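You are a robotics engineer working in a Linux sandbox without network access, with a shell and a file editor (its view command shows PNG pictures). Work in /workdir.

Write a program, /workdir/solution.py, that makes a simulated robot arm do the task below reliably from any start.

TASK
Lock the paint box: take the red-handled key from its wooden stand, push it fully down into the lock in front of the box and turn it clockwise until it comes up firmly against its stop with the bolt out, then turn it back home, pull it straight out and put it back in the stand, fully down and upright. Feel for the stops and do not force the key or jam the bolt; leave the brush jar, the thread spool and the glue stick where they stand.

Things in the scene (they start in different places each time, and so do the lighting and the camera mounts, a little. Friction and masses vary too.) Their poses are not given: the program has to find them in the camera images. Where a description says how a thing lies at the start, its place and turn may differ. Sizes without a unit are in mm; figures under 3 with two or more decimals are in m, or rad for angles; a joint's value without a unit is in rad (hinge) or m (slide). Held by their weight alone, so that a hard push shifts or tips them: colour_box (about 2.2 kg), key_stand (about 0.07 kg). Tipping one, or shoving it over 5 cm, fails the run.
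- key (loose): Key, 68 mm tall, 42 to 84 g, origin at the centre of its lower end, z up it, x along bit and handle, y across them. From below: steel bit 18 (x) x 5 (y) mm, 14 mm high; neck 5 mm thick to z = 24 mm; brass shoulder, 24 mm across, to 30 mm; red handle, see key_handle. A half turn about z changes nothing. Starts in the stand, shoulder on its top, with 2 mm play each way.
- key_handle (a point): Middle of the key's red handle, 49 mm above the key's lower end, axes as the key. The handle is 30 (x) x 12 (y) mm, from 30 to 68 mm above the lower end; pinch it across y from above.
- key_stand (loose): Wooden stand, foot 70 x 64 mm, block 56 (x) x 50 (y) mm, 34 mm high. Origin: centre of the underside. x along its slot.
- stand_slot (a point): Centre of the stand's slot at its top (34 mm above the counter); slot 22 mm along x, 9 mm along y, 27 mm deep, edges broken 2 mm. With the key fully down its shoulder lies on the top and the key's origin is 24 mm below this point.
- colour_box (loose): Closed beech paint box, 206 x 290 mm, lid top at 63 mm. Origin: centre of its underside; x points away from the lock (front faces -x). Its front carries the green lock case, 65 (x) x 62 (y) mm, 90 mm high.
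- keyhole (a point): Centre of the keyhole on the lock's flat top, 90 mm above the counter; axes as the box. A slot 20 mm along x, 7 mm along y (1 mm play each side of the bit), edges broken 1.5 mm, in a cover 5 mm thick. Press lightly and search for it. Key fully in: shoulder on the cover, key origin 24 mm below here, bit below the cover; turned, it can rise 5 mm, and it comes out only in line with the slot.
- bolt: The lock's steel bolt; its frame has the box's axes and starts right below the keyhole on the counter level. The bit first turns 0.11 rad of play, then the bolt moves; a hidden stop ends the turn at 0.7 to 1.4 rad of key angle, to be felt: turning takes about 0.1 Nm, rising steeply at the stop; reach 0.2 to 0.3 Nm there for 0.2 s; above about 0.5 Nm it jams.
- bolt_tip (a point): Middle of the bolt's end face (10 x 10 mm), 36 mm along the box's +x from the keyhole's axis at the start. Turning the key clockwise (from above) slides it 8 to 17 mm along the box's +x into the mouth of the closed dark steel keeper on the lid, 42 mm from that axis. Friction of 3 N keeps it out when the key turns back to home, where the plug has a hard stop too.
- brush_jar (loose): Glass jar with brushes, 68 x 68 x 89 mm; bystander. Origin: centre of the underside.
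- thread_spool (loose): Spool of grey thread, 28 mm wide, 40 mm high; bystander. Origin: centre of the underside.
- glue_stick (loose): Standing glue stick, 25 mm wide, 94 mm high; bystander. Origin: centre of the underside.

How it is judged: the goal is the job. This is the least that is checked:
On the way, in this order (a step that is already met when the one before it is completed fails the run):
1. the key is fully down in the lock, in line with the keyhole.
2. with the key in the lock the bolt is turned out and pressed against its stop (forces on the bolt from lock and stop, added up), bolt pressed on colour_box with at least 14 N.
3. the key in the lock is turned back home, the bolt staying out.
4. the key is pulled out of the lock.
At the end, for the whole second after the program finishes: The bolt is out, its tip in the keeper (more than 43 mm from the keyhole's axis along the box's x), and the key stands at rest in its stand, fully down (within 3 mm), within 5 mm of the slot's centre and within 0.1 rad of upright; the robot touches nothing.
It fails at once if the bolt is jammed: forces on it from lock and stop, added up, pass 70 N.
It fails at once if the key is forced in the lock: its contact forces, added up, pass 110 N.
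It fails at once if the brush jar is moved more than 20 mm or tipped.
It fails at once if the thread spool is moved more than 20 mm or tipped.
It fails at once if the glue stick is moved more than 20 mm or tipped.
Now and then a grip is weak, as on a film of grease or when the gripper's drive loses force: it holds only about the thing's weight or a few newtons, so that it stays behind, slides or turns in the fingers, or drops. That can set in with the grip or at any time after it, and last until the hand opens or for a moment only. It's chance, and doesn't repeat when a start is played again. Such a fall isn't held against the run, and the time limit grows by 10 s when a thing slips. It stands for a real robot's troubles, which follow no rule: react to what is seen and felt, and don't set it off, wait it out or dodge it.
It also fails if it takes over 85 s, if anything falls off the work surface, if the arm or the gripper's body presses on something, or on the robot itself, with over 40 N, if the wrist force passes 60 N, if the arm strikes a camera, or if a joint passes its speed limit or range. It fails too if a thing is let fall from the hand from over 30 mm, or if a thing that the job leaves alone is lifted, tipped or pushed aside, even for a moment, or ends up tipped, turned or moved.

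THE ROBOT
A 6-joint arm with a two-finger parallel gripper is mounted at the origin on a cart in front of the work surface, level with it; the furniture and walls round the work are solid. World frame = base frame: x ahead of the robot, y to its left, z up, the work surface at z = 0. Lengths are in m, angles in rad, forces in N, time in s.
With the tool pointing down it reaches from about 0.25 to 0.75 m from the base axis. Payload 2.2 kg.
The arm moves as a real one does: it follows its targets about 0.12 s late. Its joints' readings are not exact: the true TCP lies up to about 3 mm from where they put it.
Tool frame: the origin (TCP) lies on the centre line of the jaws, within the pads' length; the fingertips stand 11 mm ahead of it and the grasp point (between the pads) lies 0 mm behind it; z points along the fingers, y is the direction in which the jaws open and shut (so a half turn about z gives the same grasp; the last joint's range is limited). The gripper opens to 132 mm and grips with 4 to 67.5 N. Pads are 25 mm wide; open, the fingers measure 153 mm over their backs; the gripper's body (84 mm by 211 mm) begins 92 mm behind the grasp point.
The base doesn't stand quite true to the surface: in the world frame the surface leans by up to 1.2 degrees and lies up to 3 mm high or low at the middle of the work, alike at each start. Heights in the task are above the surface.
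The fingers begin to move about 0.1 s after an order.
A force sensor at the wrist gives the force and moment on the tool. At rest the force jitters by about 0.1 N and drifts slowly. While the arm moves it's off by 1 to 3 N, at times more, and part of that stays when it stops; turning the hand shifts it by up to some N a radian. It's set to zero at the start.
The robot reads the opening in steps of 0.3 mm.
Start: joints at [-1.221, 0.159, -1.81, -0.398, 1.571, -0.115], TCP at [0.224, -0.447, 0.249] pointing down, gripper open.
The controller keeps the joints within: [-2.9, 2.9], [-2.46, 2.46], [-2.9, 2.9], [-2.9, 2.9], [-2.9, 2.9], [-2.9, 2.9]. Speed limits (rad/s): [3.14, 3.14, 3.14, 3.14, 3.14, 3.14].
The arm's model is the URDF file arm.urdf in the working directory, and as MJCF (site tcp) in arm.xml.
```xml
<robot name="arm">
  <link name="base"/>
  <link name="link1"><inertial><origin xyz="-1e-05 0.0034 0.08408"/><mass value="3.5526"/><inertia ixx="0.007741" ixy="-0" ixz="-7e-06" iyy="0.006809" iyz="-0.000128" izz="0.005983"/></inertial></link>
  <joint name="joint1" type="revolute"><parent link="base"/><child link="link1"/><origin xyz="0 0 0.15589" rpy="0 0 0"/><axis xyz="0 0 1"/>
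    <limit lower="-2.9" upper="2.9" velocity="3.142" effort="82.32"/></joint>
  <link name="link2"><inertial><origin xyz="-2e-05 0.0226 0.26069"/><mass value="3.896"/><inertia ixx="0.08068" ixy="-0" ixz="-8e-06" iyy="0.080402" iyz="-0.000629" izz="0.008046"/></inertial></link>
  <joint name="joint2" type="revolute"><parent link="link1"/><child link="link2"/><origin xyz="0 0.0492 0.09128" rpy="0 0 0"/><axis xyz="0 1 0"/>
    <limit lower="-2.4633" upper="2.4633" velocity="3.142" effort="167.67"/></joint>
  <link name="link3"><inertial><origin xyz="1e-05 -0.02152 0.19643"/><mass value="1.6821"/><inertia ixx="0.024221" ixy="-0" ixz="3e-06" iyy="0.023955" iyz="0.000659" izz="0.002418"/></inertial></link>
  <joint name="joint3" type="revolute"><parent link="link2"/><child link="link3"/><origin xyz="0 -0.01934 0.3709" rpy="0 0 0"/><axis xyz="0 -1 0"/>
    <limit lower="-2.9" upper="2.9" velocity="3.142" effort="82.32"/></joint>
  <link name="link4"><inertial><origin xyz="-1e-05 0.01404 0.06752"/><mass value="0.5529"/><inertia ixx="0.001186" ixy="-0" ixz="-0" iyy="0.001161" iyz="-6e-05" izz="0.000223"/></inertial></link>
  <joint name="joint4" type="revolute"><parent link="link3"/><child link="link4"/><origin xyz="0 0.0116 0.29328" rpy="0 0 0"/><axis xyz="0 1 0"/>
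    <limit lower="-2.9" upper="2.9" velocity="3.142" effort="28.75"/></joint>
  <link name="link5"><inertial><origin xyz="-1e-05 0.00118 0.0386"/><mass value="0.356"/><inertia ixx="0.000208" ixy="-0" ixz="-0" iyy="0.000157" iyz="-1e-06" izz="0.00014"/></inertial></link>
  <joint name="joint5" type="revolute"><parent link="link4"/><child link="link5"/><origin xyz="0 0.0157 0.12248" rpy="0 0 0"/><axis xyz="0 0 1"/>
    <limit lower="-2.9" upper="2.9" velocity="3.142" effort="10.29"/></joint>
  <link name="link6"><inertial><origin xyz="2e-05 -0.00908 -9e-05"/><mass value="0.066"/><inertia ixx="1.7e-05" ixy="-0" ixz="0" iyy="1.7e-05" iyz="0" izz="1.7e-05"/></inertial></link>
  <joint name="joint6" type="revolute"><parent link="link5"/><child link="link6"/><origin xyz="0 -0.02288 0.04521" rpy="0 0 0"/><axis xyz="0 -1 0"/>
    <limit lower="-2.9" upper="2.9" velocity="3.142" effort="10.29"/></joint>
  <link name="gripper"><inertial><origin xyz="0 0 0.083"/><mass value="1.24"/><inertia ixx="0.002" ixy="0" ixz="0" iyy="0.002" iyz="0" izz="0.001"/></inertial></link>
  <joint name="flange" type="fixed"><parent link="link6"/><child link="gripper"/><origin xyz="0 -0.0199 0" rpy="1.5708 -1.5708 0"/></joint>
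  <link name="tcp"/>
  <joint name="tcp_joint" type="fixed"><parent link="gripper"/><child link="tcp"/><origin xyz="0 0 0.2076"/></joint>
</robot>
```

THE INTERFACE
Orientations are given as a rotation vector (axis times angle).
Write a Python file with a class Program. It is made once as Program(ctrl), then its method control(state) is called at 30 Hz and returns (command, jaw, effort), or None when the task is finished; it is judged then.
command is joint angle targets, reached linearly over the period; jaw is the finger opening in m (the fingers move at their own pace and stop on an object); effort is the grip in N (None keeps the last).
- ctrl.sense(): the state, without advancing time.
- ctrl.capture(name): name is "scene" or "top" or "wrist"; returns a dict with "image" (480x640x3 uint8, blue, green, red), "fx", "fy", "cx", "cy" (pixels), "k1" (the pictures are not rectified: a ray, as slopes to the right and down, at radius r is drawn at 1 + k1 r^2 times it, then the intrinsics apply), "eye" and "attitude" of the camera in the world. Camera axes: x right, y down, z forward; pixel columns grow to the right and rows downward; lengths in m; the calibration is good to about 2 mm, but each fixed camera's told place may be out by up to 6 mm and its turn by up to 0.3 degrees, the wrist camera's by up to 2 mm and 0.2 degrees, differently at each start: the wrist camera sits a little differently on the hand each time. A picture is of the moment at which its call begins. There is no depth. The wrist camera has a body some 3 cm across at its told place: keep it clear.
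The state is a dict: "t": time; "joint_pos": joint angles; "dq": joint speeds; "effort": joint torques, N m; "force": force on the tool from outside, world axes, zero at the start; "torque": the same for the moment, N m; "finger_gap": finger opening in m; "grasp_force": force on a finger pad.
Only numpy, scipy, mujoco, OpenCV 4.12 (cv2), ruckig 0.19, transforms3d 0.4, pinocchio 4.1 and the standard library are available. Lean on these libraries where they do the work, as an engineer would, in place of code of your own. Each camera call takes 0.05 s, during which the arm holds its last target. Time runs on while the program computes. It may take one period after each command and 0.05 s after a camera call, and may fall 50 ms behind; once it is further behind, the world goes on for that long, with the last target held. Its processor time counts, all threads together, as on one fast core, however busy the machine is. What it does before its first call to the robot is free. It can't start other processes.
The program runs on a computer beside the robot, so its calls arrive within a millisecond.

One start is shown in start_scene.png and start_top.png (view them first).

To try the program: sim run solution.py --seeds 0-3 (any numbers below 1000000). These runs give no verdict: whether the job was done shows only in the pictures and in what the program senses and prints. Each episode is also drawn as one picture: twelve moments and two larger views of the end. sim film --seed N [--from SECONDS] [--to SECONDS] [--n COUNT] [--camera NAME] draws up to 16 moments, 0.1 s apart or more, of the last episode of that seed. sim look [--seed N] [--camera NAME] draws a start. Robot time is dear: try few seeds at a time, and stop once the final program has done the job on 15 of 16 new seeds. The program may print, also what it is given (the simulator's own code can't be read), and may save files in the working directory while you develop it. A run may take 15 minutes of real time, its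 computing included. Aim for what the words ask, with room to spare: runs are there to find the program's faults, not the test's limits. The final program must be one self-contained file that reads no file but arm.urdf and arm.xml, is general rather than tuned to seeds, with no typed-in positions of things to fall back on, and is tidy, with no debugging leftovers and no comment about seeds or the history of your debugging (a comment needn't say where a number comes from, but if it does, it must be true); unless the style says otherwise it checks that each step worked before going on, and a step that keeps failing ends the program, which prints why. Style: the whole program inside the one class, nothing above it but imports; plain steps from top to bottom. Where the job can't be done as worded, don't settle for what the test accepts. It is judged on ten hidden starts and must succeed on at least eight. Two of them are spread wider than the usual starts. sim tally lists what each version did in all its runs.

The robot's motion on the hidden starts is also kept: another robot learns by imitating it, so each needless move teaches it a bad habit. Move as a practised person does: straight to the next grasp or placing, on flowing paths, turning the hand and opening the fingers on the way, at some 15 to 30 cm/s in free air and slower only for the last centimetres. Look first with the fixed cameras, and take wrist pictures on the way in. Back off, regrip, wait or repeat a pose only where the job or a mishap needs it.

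View /workdir/start_scene.png

View /workdir/start_top.png

```bash
cd /workdir; ls -la; cat arm.xml; sim --help; nproc; python -V
```

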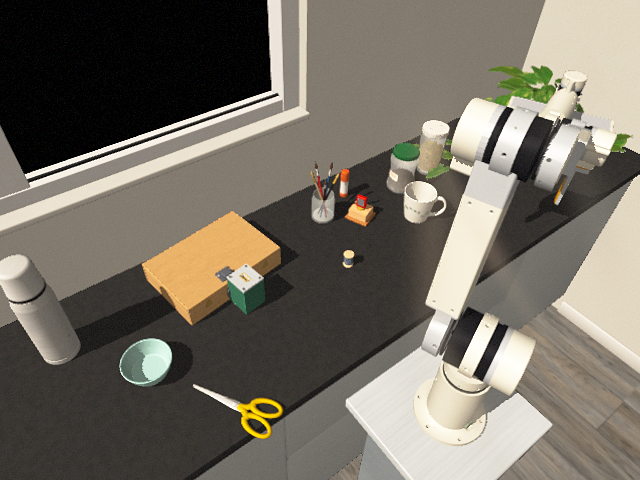

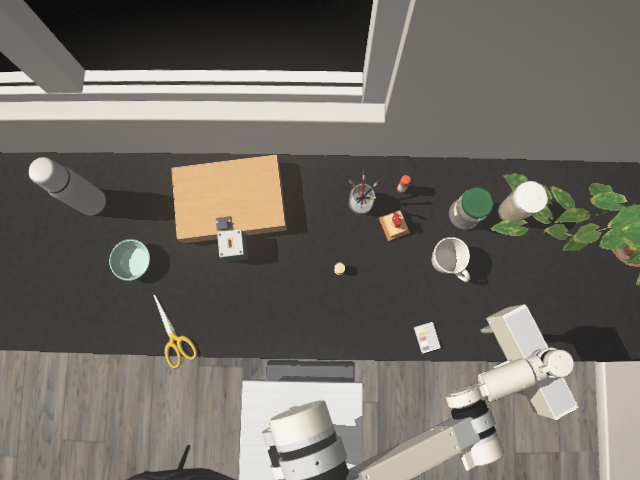

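```text
total 868
drwxr-xr-x  3 agent agent   4096 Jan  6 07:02 .
drwxr-xr-x 23 root  root    4096 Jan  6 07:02 ..
-rw-r--r--  1 agent agent   3021 Jan  1  1970 arm.urdf
-rw-r--r--  1 agent agent   2059 Jan  1  1970 arm.xml
drwxr-xr-x  2 agent agent   4096 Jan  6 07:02 pics
-rw-r--r--  1 agent agent 523221 Jan  1  1970 start_scene.png
-rw-r--r--  1 agent agent 342504 Jan  1  1970 start_top.png
<mujoco model="arm">
  <compiler angle="radian" eulerseq="XYZ"/>
  <worldbody>
    <body name="link1" pos="0 0 0.15589" euler="0 0 0">
      <joint name="joint1" axis="0 0 1" range="-2.9 2.9" armature="1.7"/>
      <inertial pos="-1e-05 0.0034 0.08408" mass="3.5526" fullinertia="0.007741 0.006809 0.005983 -0 -7e-06 -0.000128"/>
      <body name="link2" pos="0 0.0492 0.09128" euler="0 0 0">
        <joint name="joint2" axis="0 1 0" range="-2.4633 2.4633" armature="4.17"/>
        <inertial pos="-2e-05 0.0226 0.26069" mass="3.896" fullinertia="0.08068 0.080402 0.008046 -0 -8e-06 -0.000629"/>
        <body name="link3" pos="0 -0.01934 0.3709" euler="0 0 0">
          <joint name="joint3" axis="0 -1 0" range="-2.9 2.9" armature="1.51"/>
          <inertial pos="1e-05 -0.02152 0.19643" mass="1.6821" fullinertia="0.024221 0.023955 0.002418 -0 3e-06 0.000659"/>
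          <body name="link4" pos="0 0.0116 0.29328" euler="0 0 0">
            <joint name="joint4" axis="0 1 0" range="-2.9 2.9" armature="0.213"/>
            <inertial pos="-1e-05 0.01404 0.06752" mass="0.5529" fullinertia="0.001186 0.001161 0.000223 -0 -0 -6e-05"/>
            <body name="link5" pos="0 0.0157 0.12248" euler="0 0 0">
              <joint name="joint5" axis="0 0 1" range="-2.9 2.9" armature="0.0499"/>
              <inertial pos="-1e-05 0.00118 0.0386" mass="0.356" fullinertia="0.000208 0.000157 0.00014 -0 -0 -1e-06"/>
              <body name="link6" pos="0 -0.02288 0.04521" euler="0 0 0">
                <joint name="joint6" axis="0 -1 0" range="-2.9 2.9" armature="0.04"/>
                <inertial pos="2e-05 -0.00908 -9e-05" mass="0.066" fullinertia="1.7e-05 1.7e-05 1.7e-05 -0 0 0"/>
                <body name="gripper" pos="0 -0.0199 0" euler="1.5708 -1.5708 0">
                  <inertial pos="0 0 0.083" mass="1.24" diaginertia="0.002 0.002 0.001"/>
                  <site name="tcp" pos="0 0 0.2076"/>
                </body>
              </body>
            </body>
          </body>
        </body>
      </body>
    </body>
  </worldbody>
</mujoco>usage: sim [-h] {run,look,film,tally} ...

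positional arguments:
  {run,look,film,tally}

options:
  -h, --help            show this help message and exit
4
Python 3.13.15
```

```bash
cd /workdir; sim run --help; sim look --help; sim film --help; sim tally --help; ls pics; sim look --seed 1 --camera wrist; sim look --seed 1
```

```text
usage: sim run [-h] [--seeds SEEDS] [--film] program

positional arguments:
  program

options:
  -h, --help     show this help message and exit
  --seeds SEEDS
  --film
usage: sim look [-h] [--seed SEED] [--camera CAMERA]

options:
  -h, --help       show this help message and exit
  --seed SEED
  --camera CAMERA
usage: sim film [-h] [--seed SEED] [--from START] [--to STOP] [--n N]
                [--camera CAMERA]

options:
  -h, --help       show this help message and exit
  --seed SEED
  --from START
  --to STOP
  --n N
  --camera CAMERA
usage: sim tally [-h] [program]

positional arguments:
  program

options:
  -h, --help  show this help message and exit
picture: /workdir/pics/look_1.png
picture: /workdir/pics/look_2.png
```

View /workdir/pics/look_1.png

```bash
cd /workdir; mkdir -p data; cat > grab.py <<'E'
import numpy as np, pickle, os, time
class Program:
    def __init__(s, ctrl):
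        d={n:ctrl.capture(n) for n in ("top","scene","wrist")}
        d['state']=ctrl.sense()
        for n in ("top","scene","wrist"): print({k:v for k,v in d[n].items() if k!='image'})
        print(d['state'])
        pickle.dump(d,open('data/start_%d.pkl'%time.time_ns(),'wb'))
    def control(s,st): return None
E
time sim run grab.py --seeds 0-7; ls data
```

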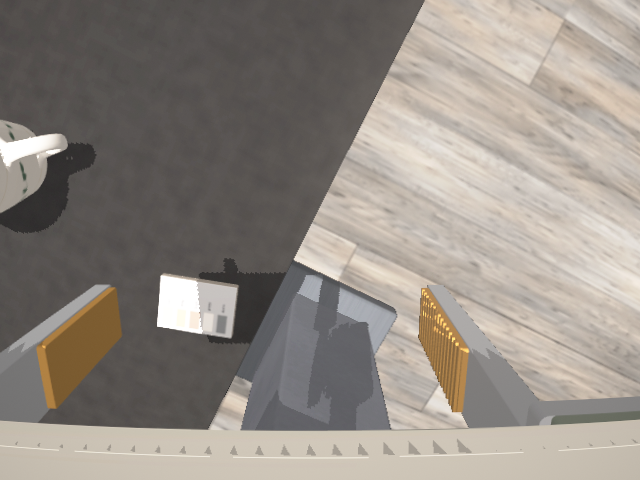

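```text
seed 0: ran (1.45 s)
  peaks (forces smoothed over 0.04 s; joint_speed as a share of its limit): {'wrist_N': 0.02, 'joint_speed': 0.0}
  printed:
    {'fx': 529.1039971341879, 'fy': 529.1039971341879, 'cx': 326.3933600553195, 'cy': 239.25300324033503, 'k1': -0.08316549458818323, 'eye': array([ 0.28036555, -0.01708887,  1.42836404]), 'attitude': array([-2.13870405,  2.13101175, -0.20008084])}
    {'fx': 501.3515251268873, 'fy': 501.3515251268873, 'cx': 313.2774516832159, 'cy': 234.83042877283899, 'k1': 0.016709294798278186, 'eye': array([-0.19761975,  0.52263101,  0.97715522]), 'attitude': array([-1.07222592,  2.4048453 , -0.98733572])}
    {'fx': 487.45732123340093, 'fy': 487.45732123340093, 'cx': 318.31076042548983, 'cy': 247.66210592380477, 'k1': -0.11313853290101696, 'eye': array([ 0.24050549, -0.52592073,  0.43481769]), 'attitude': array([ 0.70545209, -2.97851151, -0.37856047])}
    {'t': 0.15, 'joint_pos': array([-1.22060205,  0.15947042, -1.81064751, -0.39713353,  1.57080082,
           -0.11459949]), 'dq': array([ 1.25489991e-04,  5.91753096e-05,  3.69133563e-04,  5.68533603e-04,
           -2.20970732e-05,  4.04623869e-04]), 'effort': array([ 8.15547833e-02, -2.43028939e+01,  1.17329560e+01, -2.98928367e+00,
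            1.00779447e-02, -2.76987357e-02]), 'force': array([-0.00122684,  0.03255378, -0.05212346]), 'torque': array([-9.03803906e-05, -4.72837083e-03,  1.78918289e-03]), 'grasp_force': 0.0, 'finger_gap': 0.132354}
seed 1: ran (1.45 s)
  peaks (forces smoothed over 0.04 s; joint_speed as a share of its limit): {'wrist_N': 0.02, 'joint_speed': 0.0}
  printed:
    {'fx': 529.1039971341879, 'fy': 529.1039971341879, 'cx': 326.3933600553195, 'cy': 239.25300324033503, 'k1': -0.08316549458818323, 'eye': array([ 0.28016505, -0.02782192,  1.42398174]), 'attitude': array([-2.12936953,  2.1684298 , -0.17906437])}
    {'fx': 501.3515251268873, 'fy': 501.3515251268873, 'cx': 313.2774516832159, 'cy': 234.83042877283899, 'k1': 0.016709294798278186, 'eye': array([-0.18146242,  0.54104097,  0.97973306]), 'attitude': array([-1.13336875,  2.37022082, -0.98862175])}
    {'fx': 487.45732123340093, 'fy': 487.45732123340093, 'cx': 318.31076042548983, 'cy': 247.66210592380477, 'k1': -0.11313853290101696, 'eye': array([ 0.24050775, -0.52591987,  0.43481776]), 'attitude': array([ 0.70545209, -2.97851151, -0.37856047])}
    {'t': 0.15, 'joint_pos': array([-1.22060094,  0.15946997, -1.81064847, -0.39712848,  1.57080028,
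           -0.11459958]), 'dq': array([-8.04071560e-05,  7.76618728e-04, -2.84621317e-04,  3.96194776e-04,
           -8.71449344e-05, -4.10559049e-04]), 'effort': array([-5.38252297e-03, -2.43369219e+01,  1.17422230e+01, -3.05660365e+00,
            1.16994650e-02, -1.43343788e-03]), 'force': array([ 0.030298  , -0.01073629, -0.01450264]), 'torque': array([ 0.00405992, -0.00136141,  0.00456645]), 'grasp_force': 0.0, 'finger_gap': 0.132354}
seed 2: ran (1.45 s)
  peaks (forces smoothed over 0.04 s; joint_speed as a share of its limit): {'wrist_N': 0.02, 'joint_speed': 0.0}
  printed:
    {'fx': 529.1039971341879, 'fy': 529.1039971341879, 'cx': 326.3933600553195, 'cy': 239.25300324033503, 'k1': -0.08316549458818323, 'eye': array([ 0.26628543, -0.03507007,  1.45284897]), 'attitude': array([-2.10275077,  2.16444732, -0.18784787])}
    {'fx': 501.3515251268873, 'fy': 501.3515251268873, 'cx': 313.2774516832159, 'cy': 234.83042877283899, 'k1': 0.016709294798278186, 'eye': array([-0.20232975,  0.5224132 ,  0.98572525]), 'attitude': array([-1.12786938,  2.38284886, -0.99070429])}
    {'fx': 487.45732123340093, 'fy': 487.45732123340093, 'cx': 318.31076042548983, 'cy': 247.66210592380477, 'k1': -0.11313853290101696, 'eye': array([ 0.24050857, -0.52591797,  0.43481841]), 'attitude': array([ 0.70545209, -2.97851151, -0.37856047])}
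    {'t': 0.15, 'joint_pos': array([-1.22059886,  0.15947105, -1.8106459 , -0.39713355,  1.57079746,
           -0.11460356]), 'dq': array([-3.21927491e-04,  3.48312976e-04,  4.97612063e-04,  2.18541768e-05,
            7.49199960e-04, -3.08829574e-05]), 'effort': array([ 4.28019839e-03, -2.42716414e+01,  1.17884490e+01, -2.99300563e+00,
           -3.74167073e-02, -2.67936582e-02]), 'force': array([-0.04574709, -0.01391146, -0.01788259]), 'torque': array([-0.00045248,  0.00673482,  0.0009917 ]), 'grasp_force': 0.0, 'finger_gap': 0.132354}
seed 3: ran (1.45 s)
  peaks (forces smoothed over 0.04 s; joint_speed as a share of its limit): {'wrist_N': 0.02, 'joint_speed': 0.0}
  printed:
    {'fx': 529.1039971341879, 'fy': 529.1039971341879, 'cx': 326.3933600553195, 'cy': 239.25300324033503, 'k1': -0.08316549458818323, 'eye': array([ 0.28156221, -0.03554446,  1.44785031]), 'attitude': array([-2.12863329,  2.1542582 , -0.1768626 ])}
    {'fx': 501.3515251268873, 'fy': 501.3515251268873, 'cx': 313.2774516832159, 'cy': 234.83042877283899, 'k1': 0.016709294798278186, 'eye': array([-0.19279899,  0.53412987,  0.98992735]), 'attitude': array([-1.16677903,  2.36758286, -0.99811069])}
    {'fx': 487.45732123340093, 'fy': 487.45732123340093, 'cx': 318.31076042548983, 'cy': 247.66210592380477, 'k1': -0.11313853290101696, 'eye': array([ 0.24050655, -0.52592049,  0.43481765]), 'attitude': array([ 0.70545209, -2.97851151, -0.37856047])}
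    {'t': 0.15, 'joint_pos': array([-1.2206027 ,  0.15947193, -1.81064652, -0.39713155,  1.57080294,
           -0.11459965]), 'dq': array([-3.60010673e-05, -2.39474883e-04,  3.68040555e-04,  5.60617284e-04,
            4.73577422e-04,  1.55324138e-04]), 'effort': array([  0.03234178, -24.28365996,  11.69437252,  -2.93382102,
             0.03301305,   0.04510569]), 'force': array([-0.00283697, -0.04551302, -0.07236418]), 'torque': array([ 0.00116788,  0.00462494, -0.00393758]), 'grasp_force': 0.0, 'finger_gap': 0.132354}
seed 4: ran (1.45 s)
  peaks (forces smoothed over 0.04 s; joint_speed as a share of its limit): {'wrist_N': 0.02, 'joint_speed': 0.0}
  printed:
    {'fx': 529.1039971341879, 'fy': 529.1039971341879, 'cx': 326.3933600553195, 'cy': 239.25300324033503, 'k1': -0.08316549458818323, 'eye': array([ 0.28237291, -0.02964763,  1.42060834]), 'attitude': array([-2.10167284,  2.16894616, -0.20646924])}
    {'fx': 501.3515251268873, 'fy': 501.3515251268873, 'cx': 313.2774516832159, 'cy': 234.83042877283899, 'k1': 0.016709294798278186, 'eye': array([-0.18637085,  0.54504898,  1.00132514]), 'attitude': array([-1.12852356,  2.39154124, -0.9925051 ])}
    {'fx': 487.45732123340093, 'fy': 487.45732123340093, 'cx': 318.31076042548983, 'cy': 247.66210592380477, 'k1': -0.11313853290101696, 'eye': array([ 0.24050836, -0.52591983,  0.4348177 ]), 'attitude': array([ 0.70545209, -2.97851151, -0.37856047])}
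    {'t': 0.15, 'joint_pos': array([-1.22060007,  0.15947115, -1.81064937, -0.39713174,  1.57080103,
           -0.11460158]), 'dq': array([ 2.95114181e-04, -2.33824144e-04, -3.23042992e-04,  5.04962814e-04,
            1.31912151e-04, -3.34980767e-05]), 'effort': array([ 2.05031238e-02, -2.43715008e+01,  1.17485498e+01, -3.01496723e+00,
            5.44929518e-02, -5.20779884e-02]), 'force': array([ 0.07133224, -0.05439418,  0.06249507]), 'torque': array([-0.00613517, -0.00139997, -0.00048333]), 'grasp_force': 0.0, 'finger_gap': 0.132354}
seed 5: ran (1.45 s)
  peaks (forces smoothed over 0.04 s; joint_speed as a share of its limit): {'wrist_N': 0.02, 'joint_speed': 0.0}
  printed:
    {'fx': 529.1039971341879, 'fy': 529.1039971341879, 'cx': 326.3933600553195, 'cy': 239.25300324033503, 'k1': -0.08316549458818323, 'eye': array([ 0.25663487, -0.02917643,  1.45047871]), 'attitude': array([-2.11097816,  2.15095636, -0.20784666])}
    {'fx': 501.3515251268873, 'fy': 501.3515251268873, 'cx': 313.2774516832159, 'cy': 234.83042877283899, 'k1': 0.016709294798278186, 'eye': array([-0.19072304,  0.55030182,  0.97819352]), 'attitude': array([-1.11435496,  2.35570079, -1.0147349 ])}
    {'fx': 487.45732123340093, 'fy': 487.45732123340093, 'cx': 318.31076042548983, 'cy': 247.66210592380477, 'k1': -0.11313853290101696, 'eye': array([ 0.24050711, -0.52591864,  0.43481832]), 'attitude': array([ 0.70545209, -2.97851151, -0.37856047])}
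    {'t': 0.15, 'joint_pos': array([-1.22060087,  0.15946978, -1.81064684, -0.39713083,  1.57079934,
           -0.11460009]), 'dq': array([ 2.62345667e-04,  4.42320109e-04,  5.20779325e-04,  9.67471136e-04,
           -2.02364417e-04, -7.03683351e-05]), 'effort': array([ 2.46464107e-02, -2.43502261e+01,  1.17053023e+01, -2.96063072e+00,
            3.69006868e-03, -5.21660185e-02]), 'force': array([-0.0678986 , -0.11049942,  0.02684873]), 'torque': array([-0.00216542, -0.00180777,  0.00253989]), 'grasp_force': 0.0, 'finger_gap': 0.132354}
seed 6: ran (1.45 s)
  peaks (forces smoothed over 0.04 s; joint_speed as a share of its limit): {'wrist_N': 0.02, 'joint_speed': 0.0}
  printed:
    {'fx': 529.1039971341879, 'fy': 529.1039971341879, 'cx': 326.3933600553195, 'cy': 239.25300324033503, 'k1': -0.08316549458818323, 'eye': array([ 0.26440963, -0.04789043,  1.45159691]), 'attitude': array([-2.16288176,  2.11080105, -0.18698367])}
    {'fx': 501.3515251268873, 'fy': 501.3515251268873, 'cx': 313.2774516832159, 'cy': 234.83042877283899, 'k1': 0.016709294798278186, 'eye': array([-0.18002608,  0.55074556,  1.00232915]), 'attitude': array([-1.08728711,  2.39091389, -0.99266124])}
    {'fx': 487.45732123340093, 'fy': 487.45732123340093, 'cx': 318.31076042548983, 'cy': 247.66210592380477, 'k1': -0.11313853290101696, 'eye': array([ 0.24050747, -0.52592026,  0.43481763]), 'attitude': array([ 0.70545209, -2.97851151, -0.37856047])}
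    {'t': 0.15, 'joint_pos': array([-1.22060278,  0.15946858, -1.81064433, -0.39713186,  1.57080401,
           -0.11460025]), 'dq': array([ 1.39370686e-04,  9.49124937e-04, -4.07078408e-04,  4.61438520e-04,
            3.02547607e-04, -9.88062424e-05]), 'effort': array([ 4.70455018e-04, -2.41736408e+01,  1.17699099e+01, -3.01509424e+00,
           -4.29696604e-03,  5.36673348e-02]), 'force': array([ 0.05083188, -0.02344848, -0.07808518]), 'torque': array([-0.00308492, -0.00188437, -0.00064548]), 'grasp_force': 0.0, 'finger_gap': 0.132354}
seed 7: ran (1.45 s)
  peaks (forces smoothed over 0.04 s; joint_speed as a share of its limit): {'wrist_N': 0.02, 'joint_speed': 0.0}
  printed:
    {'fx': 529.1039971341879, 'fy': 529.1039971341879, 'cx': 326.3933600553195, 'cy': 239.25300324033503, 'k1': -0.08316549458818323, 'eye': array([ 0.28150244, -0.01892807,  1.42062457]), 'attitude': array([-2.13973605,  2.16791705, -0.20965756])}
    {'fx': 501.3515251268873, 'fy': 501.3515251268873, 'cx': 313.2774516832159, 'cy': 234.83042877283899, 'k1': 0.016709294798278186, 'eye': array([-0.21153378,  0.52926958,  0.97397213]), 'attitude': array([-1.10742925,  2.35505069, -1.01953805])}
    {'fx': 487.45732123340093, 'fy': 487.45732123340093, 'cx': 318.31076042548983, 'cy': 247.66210592380477, 'k1': -0.11313853290101696, 'eye': array([ 0.24051043, -0.52592019,  0.43481732]), 'attitude': array([ 0.70545209, -2.97851151, -0.37856047])}
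    {'t': 0.15, 'joint_pos': array([-1.22060282,  0.1594674 , -1.81064946, -0.39712973,  1.5708018 ,
           -0.11460109]), 'dq': array([ 3.99179815e-04, -4.26707823e-04,  4.88770362e-04,  5.58056713e-04,
            1.36179615e-05, -1.57147412e-04]), 'effort': array([ 2.93993910e-02, -2.43205039e+01,  1.17106412e+01, -3.04628953e+00,
            1.68664563e-02, -4.31681720e-02]), 'force': array([-0.02016917, -0.04123547, -0.12939992]), 'torque': array([0.00158887, 0.00392408, 0.0063178 ]), 'grasp_force': 0.0, 'finger_gap': 0.132354}
8 run
start_1799218992299314849.pkl
start_1799218993517199110.pkl
start_1799218993820890895.pkl
start_1799218993927174960.pkl
start_1799218999729460463.pkl
start_1799219000938743082.pkl
start_1799219001013282343.pkl
start_1799219001755546839.pkl

real	0m15.141s
user	0m0.032s
sys	0m0.012s
```

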